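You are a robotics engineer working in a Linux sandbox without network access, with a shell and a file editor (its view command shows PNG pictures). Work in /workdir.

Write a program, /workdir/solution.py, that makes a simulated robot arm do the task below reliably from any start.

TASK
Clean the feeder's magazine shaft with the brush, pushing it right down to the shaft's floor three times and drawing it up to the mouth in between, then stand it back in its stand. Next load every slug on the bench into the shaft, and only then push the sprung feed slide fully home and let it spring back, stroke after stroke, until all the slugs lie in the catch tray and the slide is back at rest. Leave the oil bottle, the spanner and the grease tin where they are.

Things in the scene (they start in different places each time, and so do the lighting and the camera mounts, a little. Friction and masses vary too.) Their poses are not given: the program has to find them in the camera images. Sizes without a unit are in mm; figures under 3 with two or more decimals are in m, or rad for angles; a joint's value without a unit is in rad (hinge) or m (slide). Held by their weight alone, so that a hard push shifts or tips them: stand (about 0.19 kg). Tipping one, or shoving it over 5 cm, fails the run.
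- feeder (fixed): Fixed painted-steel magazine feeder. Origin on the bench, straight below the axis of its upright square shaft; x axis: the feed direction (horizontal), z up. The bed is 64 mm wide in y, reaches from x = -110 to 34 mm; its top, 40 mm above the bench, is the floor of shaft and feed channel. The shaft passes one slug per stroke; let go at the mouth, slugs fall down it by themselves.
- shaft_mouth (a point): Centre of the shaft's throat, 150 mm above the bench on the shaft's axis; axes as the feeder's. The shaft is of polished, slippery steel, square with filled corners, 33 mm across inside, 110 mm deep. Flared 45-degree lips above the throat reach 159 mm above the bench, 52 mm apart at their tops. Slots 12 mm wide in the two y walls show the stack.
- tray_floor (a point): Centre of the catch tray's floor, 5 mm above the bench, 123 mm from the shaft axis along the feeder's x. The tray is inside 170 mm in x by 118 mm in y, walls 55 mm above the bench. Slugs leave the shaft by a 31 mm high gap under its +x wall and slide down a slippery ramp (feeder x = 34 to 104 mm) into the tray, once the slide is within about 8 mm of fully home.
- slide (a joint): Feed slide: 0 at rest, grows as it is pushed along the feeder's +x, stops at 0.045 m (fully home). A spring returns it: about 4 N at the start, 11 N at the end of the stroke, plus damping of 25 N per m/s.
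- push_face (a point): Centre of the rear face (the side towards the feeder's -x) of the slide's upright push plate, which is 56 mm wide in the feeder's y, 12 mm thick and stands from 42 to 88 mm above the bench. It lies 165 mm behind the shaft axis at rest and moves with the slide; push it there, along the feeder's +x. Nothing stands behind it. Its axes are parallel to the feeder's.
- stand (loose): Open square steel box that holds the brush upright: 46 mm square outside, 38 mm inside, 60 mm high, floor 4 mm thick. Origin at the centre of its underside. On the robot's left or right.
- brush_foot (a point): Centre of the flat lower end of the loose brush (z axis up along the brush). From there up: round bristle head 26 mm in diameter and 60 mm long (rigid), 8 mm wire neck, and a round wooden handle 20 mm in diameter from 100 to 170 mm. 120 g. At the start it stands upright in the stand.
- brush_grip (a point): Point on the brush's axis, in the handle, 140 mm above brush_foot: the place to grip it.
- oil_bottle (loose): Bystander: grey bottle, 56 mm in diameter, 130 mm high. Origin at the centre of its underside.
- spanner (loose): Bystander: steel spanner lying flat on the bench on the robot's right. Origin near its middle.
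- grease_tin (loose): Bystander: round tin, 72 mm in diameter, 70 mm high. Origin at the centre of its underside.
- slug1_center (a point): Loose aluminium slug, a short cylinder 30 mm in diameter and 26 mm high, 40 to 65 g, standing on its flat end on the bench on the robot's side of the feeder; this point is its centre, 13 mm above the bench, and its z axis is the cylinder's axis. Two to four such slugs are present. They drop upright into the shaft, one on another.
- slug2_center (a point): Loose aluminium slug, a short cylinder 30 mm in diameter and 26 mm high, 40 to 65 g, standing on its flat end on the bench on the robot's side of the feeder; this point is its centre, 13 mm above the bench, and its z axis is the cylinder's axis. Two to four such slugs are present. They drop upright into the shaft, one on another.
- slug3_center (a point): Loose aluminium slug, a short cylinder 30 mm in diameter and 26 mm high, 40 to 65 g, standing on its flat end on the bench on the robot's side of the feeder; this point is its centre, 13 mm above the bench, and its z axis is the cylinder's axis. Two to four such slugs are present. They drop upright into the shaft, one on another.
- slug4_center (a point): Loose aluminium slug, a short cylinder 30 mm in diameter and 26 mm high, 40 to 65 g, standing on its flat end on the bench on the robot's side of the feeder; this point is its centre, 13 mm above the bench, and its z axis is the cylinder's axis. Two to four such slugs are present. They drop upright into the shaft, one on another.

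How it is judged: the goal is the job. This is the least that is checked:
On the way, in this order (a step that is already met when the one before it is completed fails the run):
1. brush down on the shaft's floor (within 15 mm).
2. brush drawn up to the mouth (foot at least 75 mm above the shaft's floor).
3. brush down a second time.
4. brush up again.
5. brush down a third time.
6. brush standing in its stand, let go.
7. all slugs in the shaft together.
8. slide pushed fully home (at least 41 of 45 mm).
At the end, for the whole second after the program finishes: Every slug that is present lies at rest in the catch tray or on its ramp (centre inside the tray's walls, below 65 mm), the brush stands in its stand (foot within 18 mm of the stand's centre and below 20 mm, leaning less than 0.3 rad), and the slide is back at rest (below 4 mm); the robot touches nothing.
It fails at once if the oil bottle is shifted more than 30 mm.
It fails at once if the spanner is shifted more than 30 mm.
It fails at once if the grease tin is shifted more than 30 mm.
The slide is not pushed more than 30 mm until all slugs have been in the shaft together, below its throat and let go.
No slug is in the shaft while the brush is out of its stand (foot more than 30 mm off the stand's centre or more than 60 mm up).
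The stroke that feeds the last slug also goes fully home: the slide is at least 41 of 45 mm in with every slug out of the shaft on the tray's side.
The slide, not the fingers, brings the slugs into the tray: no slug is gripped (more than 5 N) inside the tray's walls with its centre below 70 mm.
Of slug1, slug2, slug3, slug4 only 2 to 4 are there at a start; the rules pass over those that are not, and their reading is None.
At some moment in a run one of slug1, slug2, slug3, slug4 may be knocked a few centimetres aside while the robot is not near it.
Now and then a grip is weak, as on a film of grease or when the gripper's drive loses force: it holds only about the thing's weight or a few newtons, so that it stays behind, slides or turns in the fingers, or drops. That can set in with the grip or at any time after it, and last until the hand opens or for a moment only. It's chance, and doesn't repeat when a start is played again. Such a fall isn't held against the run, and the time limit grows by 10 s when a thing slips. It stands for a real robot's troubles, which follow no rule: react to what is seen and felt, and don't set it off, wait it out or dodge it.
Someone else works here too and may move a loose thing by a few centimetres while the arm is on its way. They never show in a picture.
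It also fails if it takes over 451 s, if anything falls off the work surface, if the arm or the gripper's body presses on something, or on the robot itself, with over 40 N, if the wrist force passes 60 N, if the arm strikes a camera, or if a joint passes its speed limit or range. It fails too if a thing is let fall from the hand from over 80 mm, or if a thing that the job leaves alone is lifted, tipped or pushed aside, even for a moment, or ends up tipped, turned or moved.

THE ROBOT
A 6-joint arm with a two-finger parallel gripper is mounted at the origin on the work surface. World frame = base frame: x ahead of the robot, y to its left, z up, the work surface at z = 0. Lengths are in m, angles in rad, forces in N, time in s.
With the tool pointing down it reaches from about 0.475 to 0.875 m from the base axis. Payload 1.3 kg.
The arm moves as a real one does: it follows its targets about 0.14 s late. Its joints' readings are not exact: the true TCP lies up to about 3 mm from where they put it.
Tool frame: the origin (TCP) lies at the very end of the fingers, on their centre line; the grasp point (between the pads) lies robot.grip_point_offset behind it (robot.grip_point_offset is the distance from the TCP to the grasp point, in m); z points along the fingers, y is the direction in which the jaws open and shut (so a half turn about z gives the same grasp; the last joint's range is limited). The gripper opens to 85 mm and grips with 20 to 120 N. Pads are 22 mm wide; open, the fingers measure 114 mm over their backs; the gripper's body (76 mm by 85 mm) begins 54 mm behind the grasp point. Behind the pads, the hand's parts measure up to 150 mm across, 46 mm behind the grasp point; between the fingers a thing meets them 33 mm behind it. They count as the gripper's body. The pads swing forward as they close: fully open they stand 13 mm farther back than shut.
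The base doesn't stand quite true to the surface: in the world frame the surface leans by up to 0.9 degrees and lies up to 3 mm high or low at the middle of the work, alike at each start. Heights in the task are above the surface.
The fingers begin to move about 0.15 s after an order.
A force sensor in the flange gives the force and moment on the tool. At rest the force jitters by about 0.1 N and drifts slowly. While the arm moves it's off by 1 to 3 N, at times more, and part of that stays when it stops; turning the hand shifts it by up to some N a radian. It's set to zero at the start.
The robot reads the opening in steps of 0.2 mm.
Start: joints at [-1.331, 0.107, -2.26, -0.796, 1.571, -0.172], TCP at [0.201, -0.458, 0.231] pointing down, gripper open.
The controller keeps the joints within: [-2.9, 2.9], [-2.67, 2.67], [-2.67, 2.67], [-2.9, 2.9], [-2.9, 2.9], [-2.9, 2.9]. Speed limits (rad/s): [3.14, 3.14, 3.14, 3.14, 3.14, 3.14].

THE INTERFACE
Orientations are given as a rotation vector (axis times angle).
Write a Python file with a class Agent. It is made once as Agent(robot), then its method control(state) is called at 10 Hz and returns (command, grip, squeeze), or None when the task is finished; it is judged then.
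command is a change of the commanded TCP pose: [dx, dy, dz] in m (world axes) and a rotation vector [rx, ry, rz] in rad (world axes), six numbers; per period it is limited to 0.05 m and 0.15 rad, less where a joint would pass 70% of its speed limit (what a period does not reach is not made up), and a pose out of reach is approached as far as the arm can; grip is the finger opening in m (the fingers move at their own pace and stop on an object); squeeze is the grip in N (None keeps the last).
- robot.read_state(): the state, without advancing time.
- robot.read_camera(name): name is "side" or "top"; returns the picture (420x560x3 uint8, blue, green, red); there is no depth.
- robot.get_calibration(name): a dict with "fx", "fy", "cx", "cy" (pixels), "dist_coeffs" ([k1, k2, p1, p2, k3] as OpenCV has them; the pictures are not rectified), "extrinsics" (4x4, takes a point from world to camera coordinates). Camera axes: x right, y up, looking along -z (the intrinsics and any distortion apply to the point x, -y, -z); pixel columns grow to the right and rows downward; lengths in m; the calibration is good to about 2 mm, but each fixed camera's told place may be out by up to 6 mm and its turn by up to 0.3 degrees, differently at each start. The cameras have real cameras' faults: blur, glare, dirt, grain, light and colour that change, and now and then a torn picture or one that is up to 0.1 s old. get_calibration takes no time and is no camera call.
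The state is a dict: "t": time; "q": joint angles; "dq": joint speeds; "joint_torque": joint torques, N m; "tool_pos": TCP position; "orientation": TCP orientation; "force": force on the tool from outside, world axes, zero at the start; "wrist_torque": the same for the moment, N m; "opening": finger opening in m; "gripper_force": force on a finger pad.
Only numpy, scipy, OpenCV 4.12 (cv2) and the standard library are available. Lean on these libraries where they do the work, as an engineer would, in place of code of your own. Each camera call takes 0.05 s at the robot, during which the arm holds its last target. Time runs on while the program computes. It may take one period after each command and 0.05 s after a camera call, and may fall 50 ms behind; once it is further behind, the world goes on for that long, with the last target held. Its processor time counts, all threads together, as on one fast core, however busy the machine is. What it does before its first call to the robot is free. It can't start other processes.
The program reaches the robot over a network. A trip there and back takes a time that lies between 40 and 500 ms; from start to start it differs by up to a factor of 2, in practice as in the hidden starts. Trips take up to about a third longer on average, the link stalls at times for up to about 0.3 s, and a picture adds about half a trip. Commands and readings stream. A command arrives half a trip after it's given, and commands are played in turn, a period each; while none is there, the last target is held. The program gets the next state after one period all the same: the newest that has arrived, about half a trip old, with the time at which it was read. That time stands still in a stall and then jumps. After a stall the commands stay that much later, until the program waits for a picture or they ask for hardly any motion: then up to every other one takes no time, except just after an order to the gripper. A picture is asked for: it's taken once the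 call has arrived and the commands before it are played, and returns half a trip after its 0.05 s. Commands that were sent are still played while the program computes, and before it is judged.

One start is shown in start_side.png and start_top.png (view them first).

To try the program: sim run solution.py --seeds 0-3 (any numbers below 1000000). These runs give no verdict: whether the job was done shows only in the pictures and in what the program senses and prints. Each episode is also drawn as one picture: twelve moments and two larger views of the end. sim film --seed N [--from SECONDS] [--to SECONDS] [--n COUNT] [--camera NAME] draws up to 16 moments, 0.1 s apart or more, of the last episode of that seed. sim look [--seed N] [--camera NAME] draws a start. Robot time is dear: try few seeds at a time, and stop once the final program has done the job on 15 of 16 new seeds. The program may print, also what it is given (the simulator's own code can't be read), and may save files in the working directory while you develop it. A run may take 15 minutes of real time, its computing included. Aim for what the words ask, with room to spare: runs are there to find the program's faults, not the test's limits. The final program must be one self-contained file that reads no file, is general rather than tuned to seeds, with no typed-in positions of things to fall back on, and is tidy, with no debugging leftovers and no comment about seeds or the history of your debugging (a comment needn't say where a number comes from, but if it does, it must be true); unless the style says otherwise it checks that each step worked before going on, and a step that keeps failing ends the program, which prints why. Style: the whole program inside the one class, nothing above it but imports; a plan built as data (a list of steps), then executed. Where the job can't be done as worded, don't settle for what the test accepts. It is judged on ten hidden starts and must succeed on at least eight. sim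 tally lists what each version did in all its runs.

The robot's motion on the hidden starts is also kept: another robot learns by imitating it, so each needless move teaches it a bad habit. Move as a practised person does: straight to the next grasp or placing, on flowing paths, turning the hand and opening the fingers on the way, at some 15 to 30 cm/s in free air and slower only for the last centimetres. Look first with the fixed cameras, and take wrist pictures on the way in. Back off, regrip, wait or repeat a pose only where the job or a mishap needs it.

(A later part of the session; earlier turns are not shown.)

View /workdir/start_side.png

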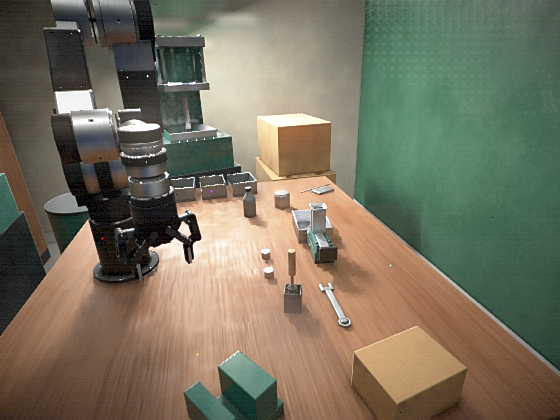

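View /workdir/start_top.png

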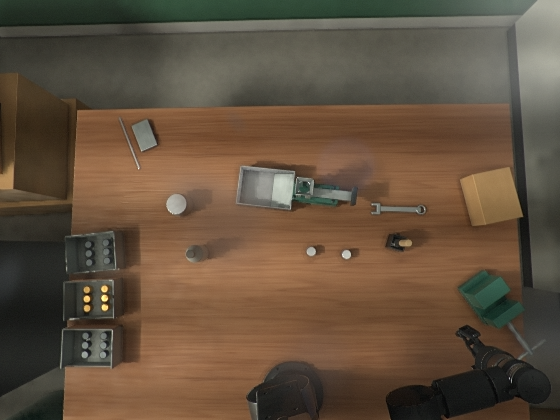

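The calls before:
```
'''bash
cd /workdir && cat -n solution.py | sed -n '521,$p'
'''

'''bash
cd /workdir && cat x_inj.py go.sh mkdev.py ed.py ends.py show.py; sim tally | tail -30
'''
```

```text
   521	        count = int(np.ceil(max(times[-1], 1.7 * np.linalg.norm(twist)) / self.PERIOD))
   522	        for share in np.arange(1, count + 1) / count:
   523	            if stop is not None and stop():
   524	                return True
   525	            point = np.array([np.interp(share * times[-1], times, points[:, axis]) for axis in range(3)])
   526	            turned = np.clip(share / 0.75, 0, 1)
   527	            yield self.command(point, Rotation.from_rotvec(twist * turned ** 2 * (3 - 2 * turned)) * first_turn)
   528	        return False
   529	
   530	    def travel(self, goal, tail=(), turn=None, speed=FAST):
   531	        """Takes the lowest arc that keeps clear of everything to a goal, and flows on into the tail."""
   532	        start, goal = self.target, np.array(goal, float)
   533	        first_turn, self.aim = self.aim, turn or self.aim
   534	        twist = (self.aim * first_turn.inv()).as_rotvec()
   535	        turns = [Rotation.from_rotvec(twist * share) * first_turn for share in np.linspace(0, 1, 2 + int(np.linalg.norm(twist) / 0.4))]
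   536	        line = np.linspace(start, goal, 20)
   537	        radii = np.linalg.norm(line[:, :2], axis=1)
   538	        climb = goal[2] - start[2]
   539	        ups, downs = (np.r_[np.arange(0, 0.25, 0.02), max(level, 0)] for level in (climb, -climb))
   540	        best = None
   541	        for up, down in sorted(product(ups, downs), key=lambda r: sum(r) + np.linalg.norm(goal - start + [0, 0, r[1] - r[0]])):
   542	            ends = start + [0, 0, up], goal + [0, 0, down]
   543	            stops = [(ends[0], speed, 0.06)] if up else []
   544	            if radii.min() < min(0.42, radii[0] - 0.02, radii[-1] - 0.02):
   545	                middle = np.mean(ends, axis=0)
   546	                stops.append(((*middle[:2] * 0.48 / np.linalg.norm(middle[:2]), middle[2]), speed, 0.3))
   547	            stops += [(ends[1], speed, 0.06)] * bool(down) + [(goal, speed, 0.02)] + list(tail)
   548	            points = self.path(stops)[0][::6]
   549	            away = np.min([np.linalg.norm(points[:, :2] - end[:2], axis=1) for end in (start, goal)], axis=0)
   550	            points, away = points[away > 0.003], away[away > 0.003]
   551	            room = min((self.clearance(points, t) - np.minimum(away, self.MARGIN)).min(initial=1) for t in turns)
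   552	            if best is None or room > best[0] + 0.001 or room >= 0:
   553	                best = room, stops
   554	            if room >= 0:
   555	                break
   556	        yield from self.move(best[1], self.dropped)
   557	        self.check_grip()
   558	
   559	    def clearance(self, tcps, turn):
   560	        """For each place of the TCP, how far the hand and its load keep from the things on the bench."""
   561	        half = max(self.grip, self.held or 0) / 2
   562	        back = 0.013 * (half / 0.0425) ** 2
   563	        finger = [(0.011, half, back), (0.011, half + 0.012, back), (0.013, half + 0.023, 0.042),
   564	                  (0.019, half + 0.03, 0.053), (0.019, 0.059 + 0.38 * half, 0.065)]
   565	        hand = [(x * across, y * side, -height) for x, y, height in finger for across in (-1, 0, 1) for side in (-1, 1)]
   566	        hand = np.vstack([hand, self.circle((0, 0), 0.046, -0.073, 12), self.circle((0, 0), 0.02, -0.052, 4)])
   567	        brush_in_hand = self.hold > self.BRUSH_HOLD / 2
   568	        if self.held is not None:
   569	            hand = np.vstack([hand, self.circle((0, 0), self.SLUG_RADIUS, self.hold + self.MOST_SAG * brush_in_hand, 8)])
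   570	        points = tcps[:, None] + turn.apply(hand)
   571	        rounds = [(self.stand, 0.033, self.STAND_RIM)] + [(centre, 0.038, 0.13) for centre in self.bystanders]
   572	        rounds += [(slug, self.SLUG_RADIUS, self.SLUG_HEIGHT) for slug in self.slugs]
   573	        if not brush_in_hand:
   574	            axis, floor = (self.brush, self.STAND_FLOOR) if self.brush_place == "stand" else (self.mouth(), self.SHAFT_FLOOR)
   575	            rounds.append((axis, self.HEAD_RADIUS, floor + self.BRUSH_LENGTH))
   576	        gaps = [np.maximum(np.linalg.norm(points[..., :2] - centre, axis=-1) - radius, points[..., 2] - height)
   577	                for centre, radius, height in rounds]
   578	        return np.min(gaps + [self.feeder_distance(points)], axis=(0, 2))
   579	
   580	    def feeder_distance(self, points):
   581	        x, y, z = np.moveaxis(self.place((0, 0, -self.feeder[2]), np.subtract(points, (*self.feeder[:2], 0))), -1, 0)
   582	        return np.min([np.max([low - x, x - high, np.abs(y) - half, z - height], axis=0)
   583	                       for low, high, half, height in self.FEEDER_PARTS], axis=0)
   584	
   585	    # ------------------------------------------------------------------ cameras
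   586	
   587	    def told_camera(self, calibration):
   588	        pose = np.diag([1.0, -1.0, -1.0]) @ np.asarray(calibration["extrinsics"])[:3]
   589	        matrix = np.array([[calibration["fx"], 0, calibration["cx"]], [0, calibration["fy"], calibration["cy"]], [0, 0, 1]])
   590	        return (pose[:, :3] @ self.lean.as_matrix(), pose[:, :3] @ self.origin + pose[:, 3],
   591	                matrix, np.asarray(calibration["dist_coeffs"], float))
   592	
   593	    def camera(self, name, error=None):
   594	        error = self.errors[name] if error is None else error
   595	        turn, shift, matrix, distortion = self.cameras[name]
   596	        fix = cv2.Rodrigues(error[3:])[0]
   597	        return fix @ turn, fix @ shift + error[:3], matrix, distortion
   598	
   599	    def project(self, name, points, error=None):
   600	        turn, shift, matrix, distortion = self.camera(name, error)
   601	        points = np.asarray(points, float)
   602	        pixels = cv2.projectPoints(points.reshape(-1, 3), cv2.Rodrigues(turn)[0], shift, matrix, distortion)[0]
   603	        return pixels.reshape(points.shape[:-1] + (2,))
   604	
   605	    def unproject(self, name, pixel, height):
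   606	        turn, shift, matrix, distortion = self.camera(name)
   607	        ray = turn.T @ np.append(cv2.undistortPoints(np.reshape(pixel, (1, 1, 2)), matrix, distortion), 1)
   608	        eye = -turn.T @ shift
   609	        return (eye + ray * (height - eye[2]) / ray[2])[:2]
   610	
   611	    def look(self, name):
   612	        """Takes a picture and returns the layers that things are searched in.
   613	
   614	        Glare comes and goes with the light, so under it the darkest of several pictures counts.
   615	        """
   616	        picture = self.robot.read_camera(name)
   617	        for _ in range(3):
   618	            if name != "top" or np.mean(self.plan_view(picture[..., 0], 0.03, 0.008) > 248) < 0.035:
   619	                break
   620	            picture = np.minimum(picture, self.robot.read_camera(name))
   621	        self.sense(self.robot.read_state())
   622	        return self.layers(picture)
   623	
   624	    @staticmethod
   625	    def layers(picture):
   626	        blue, green, red = cv2.split(cv2.GaussianBlur(picture.astype(np.float32), (0, 0), 0.6))
   627	        return {"blue": blue, "shine": -np.log(265 - blue), "light": np.log(red + green + 40),
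   628	                "warmth": (red - blue) / (red + blue + 20), "green": (green - red) / (green + red + 40)}
   629	
   630	    def look_at_rest(self):
   631	        """A top picture with the arm at rest, which also ties the commands and the camera to the arm's readings."""
   632	        yield from self.pause(3)
   633	        view = self.look("top")
   634	        if self.still and np.linalg.norm(self.position - self.target) < 0.012:
   635	            self.rests += 1
   636	            gain = max(1 / self.rests, 0.25)
   637	            self.target = self.target + gain * (self.position - self.target)
   638	            self.target_turn = Rotation.from_rotvec(gain * (self.turn * self.target_turn.inv()).as_rotvec()) * self.target_turn
   639	            self.sight_cap(view)
   640	        return view
   641	
   642	    def sight_cap(self, view):
   643	        """Corrects the top camera's told pose by where it sees the wrist's cap."""
   644	        cap = self.position + self.turn.apply([0, 0, -self.CAP_HEIGHT])
   645	        pixels, normals = self.outline("top", self.circle(cap, self.CAP_RADIUS, cap[2]), 72)
   646	        centre = self.project("top", cap)
   647	        hand, forearm = (self.project("top", cap * scale) - centre for scale in ([1, 1, 0.8], [0.9, 0.9, 1]))
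   648	        free = (normals @ hand < 1.0) & (normals @ forearm < 0.35 * np.linalg.norm(forearm))
   649	        shift, rise = self.match(view["light"], pixels[free], normals[free], 6)
   650	        if rise < 0.2 or np.linalg.norm(hand) < 8:
   651	            return
   652	        self.cap_sightings.append((cap, centre + shift, 0.2 / rise ** 1.5))
   653	        caps, seen, noise = map(np.array, zip(*self.cap_sightings))
   654	        marks = [self.on_feeder(0, 0, 0.055), self.on_feeder(0.2, 0, 0.055), (*self.stand, 0.03), (*self.brush, 0.1)]
   655	        pixels = self.project("top", marks)
   656	        spread = np.repeat([0.003, 0.002], 3)
   657	        self.errors["top"] = spread * least_squares(
   658	            lambda x: np.r_[x, ((self.project("top", caps, x * spread) - seen) / noise[:, None]).ravel()], np.zeros(6)).x
   659	        axis, ahead, self.stand, self.brush = (self.unproject("top", pixel, mark[2]) for pixel, mark in zip(pixels, marks))
   660	        self.feeder = np.array([*axis, np.arctan2(*(ahead - axis)[::-1])])
   661	
   662	    def hidden(self, points, tcp, turn):
   663	        """Which points the arm would hide from the top camera. The arm is taken as a chain of balls."""
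   664	        azimuth = np.arctan2(tcp[1], tcp[0]) - np.arcsin(0.086 / np.hypot(tcp[0], tcp[1]))
   665	        reach = np.sqrt(tcp[0] ** 2 + tcp[1] ** 2 - 0.086 ** 2)
   666	        arm = [((0, 0, 0.10), (0, 0, 0.25), 0.043), ((0, 0, 0.235), (-0.21, 0, 0.235), 0.036),
   667	               ((-0.21, 0, 0.235), (-0.21, -0.12, 0.235), 0.06), ((-0.21, -0.1, 0.235), (0.18 - reach, -0.1, 0.7 - tcp[2]), 0.055)]
   668	        hand = [((0, -0.057, -0.07), (0, 0.057, -0.07), 0.02), ((0, -0.04, -0.005), (0, -0.057, -0.07), 0.015),
   669	                ((0, 0.04, -0.005), (0, 0.057, -0.07), 0.015), ((0, 0, -0.03), (0, 0, self.hold or -0.03), 0.014)]
   670	        balls = np.vstack([self.place((*tcp[:2], azimuth), np.linspace(a, b, 9)) + [0, 0, tcp[2]] for a, b, _ in arm]
   671	                          + [tcp + turn.apply(np.linspace(a, b, 9)) for a, b, _ in hand])
   672	        radii = np.repeat([radius for _, _, radius in arm + hand], 9)
   673	        rotation, shift, _, _ = self.camera("top")
   674	        eye = -rotation.T @ shift
   675	        rays = np.reshape(points, (-1, 3)) - eye
   676	        rays /= np.linalg.norm(rays, axis=1)[:, None]
   677	        return (np.linalg.norm(np.cross(balls - eye, rays[:, None]), axis=2) < radii).any(1)
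   678	
   679	    def watch_point(self, goal, sights, height, turn):
   680	        """A place close to the goal and on the way to it, from which the arm leaves the sights in view."""
   681	        places = np.vstack([self.circle(goal, radius, level, 16) for radius in 0.02 * 1.2 ** np.arange(19)
   682	                            for level in height + np.array([0, 0.04, 0.09, 0.15])])
   683	        reach = np.linalg.norm(places[:, :2], axis=1)
   684	        places = places[(reach > 0.42) & (reach < 0.8) & (np.abs(places[:, 1]) < 0.48)]
   685	        places = places[self.clearance(places, turn) > self.MARGIN - 0.001]
   686	        cost = np.linalg.norm(places[:, :2] - self.target[:2], axis=1) + 1.7 * np.linalg.norm(places - (*goal, height), axis=1)
   687	        for place in places[np.argsort(cost)]:
   688	            if not self.hidden(sights, place, turn).any():
   689	                return place
   690	        raise self.Mishap("there is no clear view")
   691	
   692	    # ------------------------------------------------------------------ geometry and matching
   693	
   694	    @staticmethod
   695	    def place(pose, points):
   696	        c, s = np.cos(pose[2]), np.sin(pose[2])
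   697	        return np.asarray(points, float) @ np.array([[c, s, 0], [-s, c, 0], [0, 0, 1]]) + [pose[0], pose[1], 0]
   698	
   699	    def on_feeder(self, x, y, z):
   700	        return self.place(self.feeder, (x, y, z))
   701	
   702	    def box(self, pose, low, high):
   703	        return self.place(pose, np.array(np.meshgrid(*zip(low, high))).reshape(3, -1).T)
   704	
   705	    @staticmethod
   706	    def circle(centre, radius, height, count=24):
   707	        angle = np.arange(count) * 2 * np.pi / count
   708	        return np.c_[centre[0] + radius * np.cos(angle), centre[1] + radius * np.sin(angle), np.full(count, height)]
   709	
   710	    def outline(self, name, points, count=48):
   711	        """Pixels along the outline of a convex body, and their outward normals."""
   712	        hull = cv2.convexHull(self.project(name, points).astype(np.float32))[:, 0].astype(float)
   713	        edges = np.roll(hull, -1, 0) - hull
   714	        lengths = np.linalg.norm(edges, axis=1)
   715	        ends = np.cumsum(lengths)
   716	        along = (np.arange(count) + 0.5) * ends[-1] / count
   717	        k = np.searchsorted(ends, along)
   718	        tangents = edges[k] / lengths[k, None]
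   719	        return hull[k] + tangents * (along - ends[k] + lengths[k])[:, None], tangents[:, ::-1] * [1, -1]
   720	
   721	    @staticmethod
   722	    def sample(layer, pixels):
   723	        return map_coordinates(layer, [pixels[..., 1], pixels[..., 0]], order=1, mode="nearest")
   724	
   725	    def match(self, layer, pixels, normals, reach):
   726	        """The shift of an outline at which the layer rises most steeply outwards, and that rise."""
   727	        shift = np.zeros(2)
   728	        for span, step in ((reach, 1.0), (0.75, 0.25), (0.16, 0.08)):
   729	            axis = np.arange(-span, span + step / 2, step)
   730	            shifts = shift + np.dstack(np.meshgrid(axis, axis)).reshape(-1, 2)
   731	            at = pixels + shifts[:, None]
   732	            rise = self.sample(layer, at + normals) - self.sample(layer, at - normals)
   733	            score = (np.sign(rise) * np.sqrt(np.abs(rise))).mean(1)
   734	            shift = shifts[score.argmax()]
   735	        return shift, score.max() * abs(score.max())
   736	
   737	    def plan_view(self, layer, height, step, name="top"):
   738	        """The layer as seen from straight above at a height; rows run along x, columns along y."""
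   739	        block = 8
   740	        x, y = np.meshgrid(*[start + step * (np.arange(0, extent / step, block) + (block - 1) / 2)
   741	                             for start, extent in zip(self.CORNER, self.EXTENT)], indexing="ij")
   742	        pixels = self.project(name, np.dstack([x, y, np.full_like(x, height)])).astype(np.float32)
< truncated lines 223-239 >
...outline("top", self.circle(near, radius, height), 32), reach)
   760	        return rise, self.unproject("top", self.project("top", (*near, height)) + shift, height)
   761	
   762	    # ------------------------------------------------------------------ finding things
   763	
   764	    def find_feeder(self, top, side):
   765	        """Searches for the feeder's outline from above and its dark push plate from the side."""
   766	        step, half = 0.004, 58
   767	        slope = 0
   768	        for layer, noise in ((top["warmth"], 0.002), (-top["shine"], 0.01)):
   769	            rise = np.dstack(np.gradient(cv2.GaussianBlur(self.plan_view(layer, 0.06, step), (0, 0), 0.7)))
   770	            rise -= cv2.GaussianBlur(rise, (0, 0), 3)
   771	            power = (rise ** 2).sum(2)
   772	            slope = slope + rise / np.sqrt(power + cv2.GaussianBlur(power, (0, 0), 5) + noise ** 2)[..., None]
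   773	        dark = self.plan_view(np.clip(-self.spots(side["light"], 8, 16), 0, 0.4), 0.06, step, "side")
   774	        flank = np.array([(211, 62, 0), (35, 62, 0), (35, 32, 0), (-110, 32, 0), (-110, 16, 0), (-153, 16, 0),
   775	                          (-153, 28, 0), (-165, 28, 0)]) / 1000
   776	        shape = np.vstack([flank, flank[::-1] * [1, -1, 1]])
   777	        candidates = []
   778	        for yaw in np.radians(np.arange(0, 360, 4)):
   779	            mask = np.zeros((2 * half + 1, 2 * half + 1), np.uint8)
   780	            cv2.fillPoly(mask, [np.int32(16 * (self.place((0, 0, yaw), shape)[:, 1::-1] / step + half))], 255, cv2.LINE_AA, 4)
   781	            edges = -np.dstack(np.gradient(cv2.GaussianBlur(mask.astype(np.float32), (0, 0), 0.8)))
   782	            score = cv2.matchTemplate(slope, edges, cv2.TM_CCORR) / np.linalg.norm(edges, axis=2).sum()
   783	            row, column = np.int32(self.place((0, 0, yaw), (self.PUSH_FACE, 0, 0))[:2] / step + half)
   784	            score += 0.5 * dark[row:row + score.shape[0], column:column + score.shape[1]]
   785	            _, best, _, cell = cv2.minMaxLoc(score)
   786	            candidates.append((best, np.append(self.CORNER + step * (np.array(cell[::-1]) + half), yaw)))
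   787	        candidates.sort(key=lambda candidate: -candidate[0])
   788	        self.feeder_fit, self.feeder = max((self.fit_feeder(top, pose) for _, pose in candidates[:3]), key=lambda fit: fit[0])
   789	        if self.feeder_fit < 0.85:
   790	            raise self.Mishap("the feeder is not to be seen")
   791	
   792	    def fit_feeder(self, view, pose):
   793	        """Refines a pose on the tray's bright rim, the slide's bright bar and its dark plate."""
   794	        def line(a, b, count):
   795	            return np.linspace(a, b, count) / 1000
   796	
   797	        def detail(layer, noise):
   798	            fine = layer - cv2.GaussianBlur(layer, (0, 0), 1.6)
   799	            return fine / np.sqrt(cv2.GaussianBlur(fine ** 2, (0, 0), 5) + noise ** 2)
   800	
   801	        def mirrored(*lines):
   802	            return np.vstack([np.vstack(lines) * [1, sign, 1] for sign in (1, -1)])
   803	
   804	        rim = mirrored(line((40, 60.5, 55), (205, 60.5, 55), 30), line((209.5, 2, 55), (209.5, 55, 55), 12),
   805	                       line((36.5, 35, 55), (36.5, 55, 55), 6))
   806	        bar_in, bar_out = (mirrored(line((-145, y, 64), (-40, y, 64), 14)) for y in (12, 18))
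   807	        plate_in, plate_out = (mirrored(line((-165 - d, 3, 88), (-165 - d, 24, 88), 5), line((-163, 28 + d, 84), (-155, 28 + d, 84), 4))
   808	                               for d in (-3, 3))
   809	        blue, light = detail(view["blue"], 1), detail(view["light"], 0.004)
   810	        parts = [(rim, blue, 1), (bar_in, blue, 0.5), (bar_out, blue, -0.5), (plate_in, light, -0.5), (plate_out, light, 0.5)]
   811	        unit = np.array([0.001, 0.001, 0.005])
   812	
   813	        def misfit(change):
   814	            return -sum(weight * self.sample(layer, self.project("top", self.place(pose + change * unit, points))).sum()
   815	                        for points, layer, weight in parts) / len(rim)
   816	
   817	        start = min(np.array(np.meshgrid([-3, 0, 3], [-3, 0, 3], [-6, -3, 0, 3, 6])).reshape(3, -1).T, key=misfit)
   818	        fit = minimize(misfit, start, method="Nelder-Mead",
   819	                       options={"initial_simplex": start + 1.5 * np.eye(4, 3), "xatol": 0.05, "fatol": 0.001})
   820	        return -fit.fun, pose + fit.x * unit
   821	
   822	    def fit_stand(self, view, near, reach):
   823	        fits = []
   824	        for yaw in np.radians(np.arange(0, 90, 7.5)):
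   825	            body = self.box((*near, yaw), (-0.023, -0.023, 0), (0.023, 0.023, self.STAND_RIM))
   826	            fits.append(self.match(view["light"], *self.outline("top", body), reach))
   827	        shift, rise = max(fits, key=lambda fit: fit[1])
   828	        return rise, self.unproject("top", self.project("top", (*near, 0.03)) + shift, 0.03)
   829	
   830	    def find_brush(self, view):
   831	        """Finds the dark stand with the brush's pale handle above it."""
   832	        step, tip = 0.003, self.STAND_FLOOR + self.BRUSH_LENGTH
   833	        dark = -self.spots(self.plan_view(view["light"], 0.03, step), 8.7, 14)
   834	        pale = cv2.dilate(self.spots(self.plan_view(view["light"], tip, step), 3, 6.7), np.ones((3, 3)))
   835	        fits = [(0, None, None)]
   836	        for near in self.peaks(np.minimum(dark, 2 * pale), step, 0.03, 6):
   837	            if abs(near[1]) < 0.5 and self.feeder_distance((*near, 0)) > 0.02 and not self.out_of_view(near, 0.025, 0.03):
   838	                stand_rise, stand = self.fit_stand(view, near, 3)
   839	                handle_rise, handle = self.fit_disc(view["light"], stand, self.HANDLE_RADIUS, tip, 3)
   840	                fits.append((stand_rise * handle_rise, stand, handle))
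   841	        score, stand, handle = max(fits, key=lambda fit: fit[0])
   842	        print("brush", round(score, 3), np.round(stand, 4), np.round(handle, 4))
   843	        if score < 0.02:
   844	            raise self.Mishap("the brush is not to be seen in its stand")
   845	        self.stand, self.brush = stand, stand + np.clip(handle - stand, -0.005, 0.005) / 2
   846	
   847	    def find_stand(self, view):
   848	        """Finds the empty stand near where it was."""
   849	        step = 0.003
   850	        dark = -self.spots(self.plan_view(view["light"], 0.03, step), 8.7, 14)
   851	        fits = [self.fit_stand(view, near, 3) for near in [self.stand, *self.peaks(dark, step, 0.03, 12)]
   852	                if np.linalg.norm(near - self.stand) < 0.08]
   853	        rise, stand = max(fits, key=lambda fit: fit[0])
   854	        print("stand", rise, (stand - self.stand).round(4))
   855	        if rise < 0.1 or self.out_of_view(stand, 0.027, 0.03):
   856	            raise self.Mishap("the stand is not to be seen")
   857	        self.stand = stand
   858	        return rise
   859	
   860	    def find_bystanders(self, view):
   861	        """Finds the oil bottle and the grease tin: the two big grey discs."""
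   862	        step = 0.003
   863	        grey = -self.spots(self.plan_view(view["warmth"], 0.06, step), 9.5, 17)
   864	        self.bystanders = [near for near in self.peaks(grey, step, 0.04, 20)
   865	                           if abs(near[1]) < 0.48 and 0.35 < near[0] < 0.72 and self.feeder_distance((*near, 0)) > 0.04
   866	                           and np.linalg.norm(near - self.stand) > 0.05][:2]
   867	
   868	    def out_of_view(self, centre, radius, height):
   869	        return self.hidden(self.circle(centre, radius, height, 8), self.position, self.turn).any()
   870	
   871	    def update_slugs(self, view):
   872	        """Brings the list of slugs on the bench up to date, and returns those that are in view."""
   873	        seen = [slug for slug in self.find_slugs(view) if not self.out_of_view(slug, 0.01, self.SLUG_HEIGHT)]
   874	        unseen = [slug for slug in self.slugs if self.out_of_view(slug, 0.026, self.SLUG_HEIGHT)
   875	                  and all(np.linalg.norm(slug - other) > 0.028 for other in seen)]
   876	        self.slugs = seen + unseen
   877	        self.total = max(self.total, self.loaded + len(seen))
   878	        return seen
   879	
   880	    def find_slugs(self, view):
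   881	        """Finds crisp, even, grey discs that are brighter than the bench around them."""
   882	        step, slugs = 0.003, []
   883	        for near in self.peaks(self.spots(self.plan_view(view["shine"], self.SLUG_HEIGHT, step), 4.3, 8.3), step, 0.012, 40):
   884	            rise, centre = self.fit_disc(view["shine"], near, self.SLUG_RADIUS, self.SLUG_HEIGHT, 1)
   885	            rings = self.project("top", [self.circle(centre, radius, self.SLUG_HEIGHT) for radius in (0.002, 0.008, 0.022)])
   886	            shine, warmth = self.sample(view["shine"], rings), np.median(self.sample(view["warmth"], rings), axis=1)
   887	            level = np.median(shine[:2]) - np.median(shine[2])
   888	            standing_out = np.mean(shine[:2].min(0) - shine[2] > 0.7 * level)
   889	            even = np.percentile(shine[:2], 90) - np.percentile(shine[:2], 10) < level
   890	            clear = level > 0.12 and standing_out > 0.5 if self.is_bare(centre) else level > 0.2 and standing_out > 0.87
   891	            if (clear and even and rise > 0.58 * level and warmth[1] < 0.45 * warmth[2]
   892	                    and self.feeder_distance((*centre, 0)) > 0.01 and all(np.linalg.norm(centre - other) > 0.02 for other in slugs)):
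   893	                slugs.append(centre)
   894	        return slugs
   895	
   896	    def bare_bench(self, view):
   897	        """Marks the pixels that show nothing but wood or slugs."""
   898	        wood = np.median(self.plan_view(view["warmth"], 0.0, 0.008))
   899	        bare = np.uint8(view["warmth"] > 0.55 * wood)
   900	        for slug in self.slugs:
   901	            cv2.circle(bare, np.int32(self.project("top", (*slug, self.SLUG_HEIGHT))).tolist(), 9, 1, -1)
   902	        return cv2.erode(bare, np.ones((5, 5)))
   903	
   904	    def is_bare(self, point):
   905	        return self.bare is not None and self.sample(self.bare, self.project("top", [(*point, self.SLUG_RADIUS)]))[0] > 0
   906	
   907	    def find_fallen_slug(self, view):
   908	        """A new grey spot that is no standing slug, and the direction of its axis, along which its highlight runs."""
   909	        step = 0.003
   910	        warmth = self.plan_view(view["warmth"], self.SLUG_RADIUS, step)
   911	        grey = -self.spots(warmth, 4.3, 9) / np.median(warmth)
   912	        for spot in self.peaks(grey, step, 0.012, 40):
   913	            if (grey[tuple(np.round((spot - self.CORNER) / step).astype(int))] > 0.3 and self.is_bare(spot)
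   914	                    and 0.36 < np.linalg.norm(spot) < 0.85 and self.feeder_distance((*spot, 0)) > 0.01
   915	                    and all(np.linalg.norm(spot - slug) > 0.02 for slug in self.slugs)
   916	                    and np.linalg.norm(spot - self.stand) > 0.07 and not self.out_of_view(spot, 0.03, 0.02)):
   917	                x, y = np.mgrid[-0.008:0.0081:0.001, -0.008:0.0081:0.001]
   918	                patch = self.sample(view["blue"], self.project("top", np.dstack([spot[0] + x, spot[1] + y, np.full_like(x, 0.028)])))
   919	                dx, dy = (slope[np.hypot(x, y) < 0.008] for slope in np.gradient(patch))
   920	                return spot, np.arctan2(2 * dx @ dy, dx @ dx - dy @ dy) / 2 + np.pi / 2
   921	        return None
   922	
   923	    def measure_sag(self, view):
   924	        """How far below its expected place the side camera sees the brush's dark head."""
   925	        plate = self.box(self.feeder, (self.PUSH_FACE, -0.028, 0.042), (self.PUSH_FACE, 0.028, 0.088))
   926	        camera_error = self.match(view["light"], *self.outline("side", plate), 4)[0]
   927	        foot = self.position[2] - self.hold
   928	        heights = np.arange(self.LIPS + 0.009, foot + 0.085, 0.001)
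   929	        axis = self.project("side", np.c_[np.tile(self.position[:2] + self.aside, (len(heights), 1)), heights]) + camera_error
   930	        profiles = [sum(weight * self.sample(view["light"], axis + (offset + column, 0))
   931	                        for column, weight in ((-6, 0.5), (-2.2, -0.5), (2.2, -0.5), (6, 0.5)))
   932	                    for offset in np.arange(-3, 3.1, 0.5)]
   933	        darkness = max(profiles, key=np.sum)
   934	        level = uniform_filter1d(darkness, 10).max()
   935	        sags = np.arange(-0.012, self.MOST_SAG + 0.008, 0.001)
   936	        head = np.abs(heights - (foot + 0.031 - sags[:, None])) < 0.0285
   937	        sag = sags[np.argmax(head @ (darkness - level / 2))]
   938	        print("sag", round(sag * 1e3), round(level, 2))
   939	        if level < 0.2:
   940	            raise self.Mishap("the brush's head is not to be seen")
   941	        return sag
   942	
   943	    def brush_strip(self, view):
   944	        """The brush below the fingers from the side, a row to the millimetre, less the background beside it."""
   945	        axis = self.project("side", self.position + np.outer(np.arange(0.012, 0.122, 0.001), (0, 0, -1)))
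   946	        strip = self.sample(view["light"], axis[:, None] + np.outer(np.arange(-9, 9.1, 0.5), (1, 0)))
   947	        return strip - np.median(strip[:, np.r_[0:6, -6:0]], axis=1, keepdims=True)
   948	
   949	    @staticmethod
   950	    def slid(before, after):
   951	        score = cv2.matchTemplate(after, before[5:68, 3:-3], cv2.TM_CCOEFF_NORMED).max(1)
   952	        print("slid", score.argmax() - 5, round(score.max(), 2), np.sort(score[np.abs(np.arange(len(score)) - score.argmax()) > 6])[-1].round(2))
   953	        return (score.argmax() - 5) / 1000
   954	
   955	    def shaft_green(self, view):
   956	        """How much of the green bed shows down the shaft: a slug in it hides the bed."""
   957	        down, lips = (self.sample(view["green"], self.project("top", self.circle(self.feeder, radius, self.THROAT)))
   958	                      for radius in (0.007, 0.021))
   959	        return down.mean() - np.median(lips)
   960	
   961	    def slide_strip(self, view):
   962	        """A picture of the push plate's path, one column to the millimetre."""
   963	        x, y = np.meshgrid(self.PUSH_FACE + np.arange(-0.02, 0.08, 0.001), np.arange(-0.034, 0.035, 0.002))
   964	        pixels = self.project("top", self.place(self.feeder, np.dstack([x, y, np.full_like(x, 0.088)])))
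   965	        return self.sample(view["warmth"], pixels)
   966	
   967	    def slide_depth(self, view):
   968	        """How far the push plate is seen from where it rested at the start."""
   969	        score = cv2.matchTemplate(self.slide_strip(view), self.slide_at_rest[:, 8:48], cv2.TM_CCOEFF_NORMED)
   970	        return (score.argmax() - 8) / 1000
```

```text
PLAN={'r':None}
class Agent(Logged):
    def survey(s):
        yield from super().survey()
        K={(0.652,.031):'stay,slide1,lift',(0.644,-.016):'high,lose,mid',(0.649,.039):'slide2,mouth',(0.639,-.033):'small,wedge',(.662,-.018):'mid,mid2',(.665,.042):'slide3,mid'}
        s.inj=set(K[min(K,key=lambda c:np.hypot(*(s.feeder[:2]-c)))].split(','));print(s.inj);s.n=0;s.force_open=0
    def hit(s,k):
        if k in s.inj: s.inj.remove(k);print('INJECT',k,round(s.time,1));return True
    def control(s,st):
        c=super().control(st)
        if c is None or not hasattr(s,'inj'):return c
        z=s.target[2];d=np.linalg.norm(s.target[:2]-s.feeder[:2])
        if s.held==.02 and s.tag[:5]=='bring' and z<.15 and s.hit('stay'):s.force_open=7
        if s.held==.02 and s.n==2 and s.floor and s.lowest<.172 and z>.2 and s.hit('lose'):s.force_open=4
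        if s.held==.03 and s.hold>.01:
            if z<.02 and s.hit('lift'):s.force_open=5
            if d<.17 and z>.08 and s.hit('mid'):s.force_open=3
            if s.loaded==2 and z>.07 and s.hit('mid2'):s.force_open=3
            if d<.002 and z<.18 and s.hit('mouth'):s.force_open=3
            if d<.009 and s.loaded==1 and s.hit('wedge'):s.force_open=3
        if s.force_open:s.force_open-=1;return c[0],(s.held or .03)+.008,20
        return c
    def shift(s,dz):
        s.grip=.03;yield from s.pause(4);p=s.target.copy();yield from s.move([(p+[0,0,dz],.05,0)]);s.grip=0;yield from s.pause(12)
    def push_brush_down(s):
        yield from super().push_brush_down();s.n+=1
        for k,n,dz in(('slide1',1,.012),('slide2',2,.028),('small',1,.005),('slide3',3,.011)):
            if s.n==n and s.hit(k):h=s.held;s.held=None;yield from s.shift(dz);s.held=h
    def take_brush(s):
        yield from super().take_brush()
        if s.hit('high'):yield from s.shift(.018)
#!/bin/bash
# usage: go.sh seeds [extra.py]
mkdir -p runs; python3 mkdev.py $2; sim run dev.py --seeds $1 > out.txt; cat out.txt >> all_out.txt
python3 - <<'P'
import re,os
t=open('out.txt').read()
for s,k in re.findall(r'seed (\d+): .*?KEY (\d+)',t,re.S):
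    if os.path.exists(f'runs/h{k}.pkl'): os.replace(f'runs/h{k}.pkl',f'runs/r{s}.pkl')
P
grep -v -e KEY -e printed: out.txt | sed 's/(forces smoothed.*limit)//'
import sys
src=open('solution.py').read().replace('class Agent:','class Base:')
extra=open(sys.argv[1]).read() if len(sys.argv)>1 else ''
open('dev.py','w').write(src+'''
import pickle, traceback
class Tap:
    def __init__(s,r,a): s.r=r;s.a=a;s.pics=[];s.grip_point_offset=r.grip_point_offset
    def get_calibration(s,n): return s.r.get_calibration(n)
    def read_state(s): return s.r.read_state()
    def read_camera(s,n):
        im=s.r.read_camera(n);a=s.a
        s.pics.append(dict(name=n,im=im,st=s.r.read_state(),tag=getattr(a,'tag',''),errors={k:v.copy() for k,v in a.errors.items()},feeder=getattr(a,'feeder',None),slugs=list(getattr(a,'slugs',[])),stand=getattr(a,'stand',None)));return im
class Logged(Base):
    def __init__(s,r):
        s.log=[];s.tag='';super().__init__(Tap(r,s))
        s.key=int(abs(r.get_calibration('top')['extrinsics'].sum())*1e7)%1000000
    def control(s,st):
        try: c=super().control(st)
        except SystemError: c=None
        except Exception: print(traceback.format_exc());c=None
        s.log.append(dict(t=s.time,pos=s.position,cmd=s.target,f=s.load[:3],tq=st['wrist_torque'],o=s.opening,pf=s.pad_force,grip=s.grip,tag=s.tag,q=st['q'],turn=s.turn.as_rotvec()))
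        if c is None or len(s.log)%10==0:
            pickle.dump(dict(log=s.log,pics=s.robot.pics,cal={n:s.robot.get_calibration(n) for n in('top','side')},caps=s.cap_sightings),open('/workdir/runs/h%d.pkl'%s.key,'wb'))
        if len(s.log)==1: print('KEY',s.key)
        return c
    def execute(s,plan):
        def wrap(n,f):
            def g():
                s.tag=n;r=yield from f()
                return r and [wrap(*x[:2])+tuple(x[2:]) for x in r]
            return n,g
        return super().execute([wrap(*x) for x in plan])
class Agent(Logged):
    pass
'''+extra)
class F:
    def __init__(s): s.s=open('solution.py').read()
    def rep(s,a,b,new):
        i=s.s.index(a);j=s.s.index(b,i) if b else len(s.s);s.s=s.s[:i]+new+s.s[j:]
    def sub(s,a,b):
        assert a in s.s,a
        s.s=s.s.replace(a,b)
    def save(s): open('solution.py','w').write(s.s)
import pickle,numpy as np,cv2,sys
o=[]
for sd in sys.argv[1:]:
    d=pickle.load(open(f'runs/r{sd}.pkl','rb'));p=[p for p in d['pics'] if p['name']=='top'][-1]
    im=cv2.resize(p['im'][145:275,140:440],None,fx=2.1,fy=2.1,interpolation=cv2.INTER_CUBIC);cv2.putText(im,sd,(4,18),0,.7,(0,255,255),2);o.append(im)
while len(o)%3:o.append(0*o[0])
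cv2.imwrite('z2.png',np.vstack([np.hstack(o[i:i+3]) for i in range(0,len(o),3)]))
import pickle,sys,numpy as np,cv2
np.set_printoptions(linewidth=200,suppress=True,precision=1)
d=pickle.load(open(f'runs/r{sys.argv[1]}.pkl','rb'))
if sys.argv[2]=='log':
    a,b=map(float,sys.argv[3:5]);k=int(sys.argv[5]) if len(sys.argv)>5 else 1
    for l in [l for l in d['log'] if a<=l['t']<=b][::k]: print('%.2f'%l['t'],l['tag'][:8],l['cmd']*1e3,l['pos']*1e3,l['f'],l['tq']*10,'%.1f %.1f'%(l['o']*1e3,l['pf']))
else:
    a,b=(map(float,sys.argv[3:5]) if len(sys.argv)>3 else (0,999))
    o=[]
    for p in d['pics']:
        if not a<=p['st']['t']<=b or sys.argv[2] not in('pics',p['name']): continue
        im=cv2.resize(p['im'][120:320,120:460] if p['name']=='top' else p['im'][125:335,150:420],(540,400) if p['name']=='side' else (540,318),interpolation=cv2.INTER_CUBIC)
        im=np.pad(im,((0,400-len(im)),(0,0),(0,0)));cv2.putText(im,'%.1f %s'%(p['st']['t'],p['tag'][:16]),(4,18),0,.6,(0,255,255),2);o.append(im)
    o=o[:20]
    while len(o)%4:o.append(0*o[0])
    cv2.imwrite('z.png',np.vstack([np.hstack(o[i:i+4]) for i in range(0,len(o),4)]))
version 1, probe.py: 2 runs, on seeds 0-1; peak wrist force 0 N, highest fall 0 mm, largest shift of a thing to be left alone 0 mm
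version 2, probe.py: 24 runs, on seeds 0-23; peak wrist force 0 N, highest fall 0 mm, largest shift of a thing to be left alone 0 mm
version 3, exp1.py: 1 runs, on seeds 17; peak wrist force 36 N, highest fall 0 mm, largest shift of a thing to be left alone 0 mm
version 4, dev.py: 2 runs, on seeds 0,5; peak wrist force 60 N, highest fall 42 mm, largest shift of a thing to be left alone 0 mm
version 5, dev.py: 4 runs, on seeds 0-3; peak wrist force 12 N, highest fall 0 mm, largest shift of a thing to be left alone 0 mm
version 6, dev.py: 4 runs, on seeds 5,7-8,12; peak wrist force 63 N, highest fall 92 mm, largest shift of a thing to be left alone 0 mm
version 7, dev.py: 4 runs, on seeds 0,3,14-15; peak wrist force 19 N, highest fall 80 mm, largest shift of a thing to be left alone 0 mm
version 8, dev.py: 4 runs, on seeds 0,2,16,19; peak wrist force 50 N, highest fall 82 mm, largest shift of a thing to be left alone 0 mm
version 9, dev.py: 4 runs, on seeds 0,8,11-12; peak wrist force 23 N, highest fall 86 mm, largest shift of a thing to be left alone 0 mm
version 10, dev.py: 6 runs, on seeds 8,11,100-103; peak wrist force 33 N, highest fall 86 mm, largest shift of a thing to be left alone 0 mm
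version 11, dev.py: 4 runs, on seeds 1-2,10,21; peak wrist force 6 N, highest fall 41 mm, largest shift of a thing to be left alone 0 mm
version 12, dev.py: 6 runs, on seeds 5-7,9,13,22; peak wrist force 61 N, highest fall 103 mm, largest shift of a thing to be left alone 0 mm
The program as it stands hasn't run.
```

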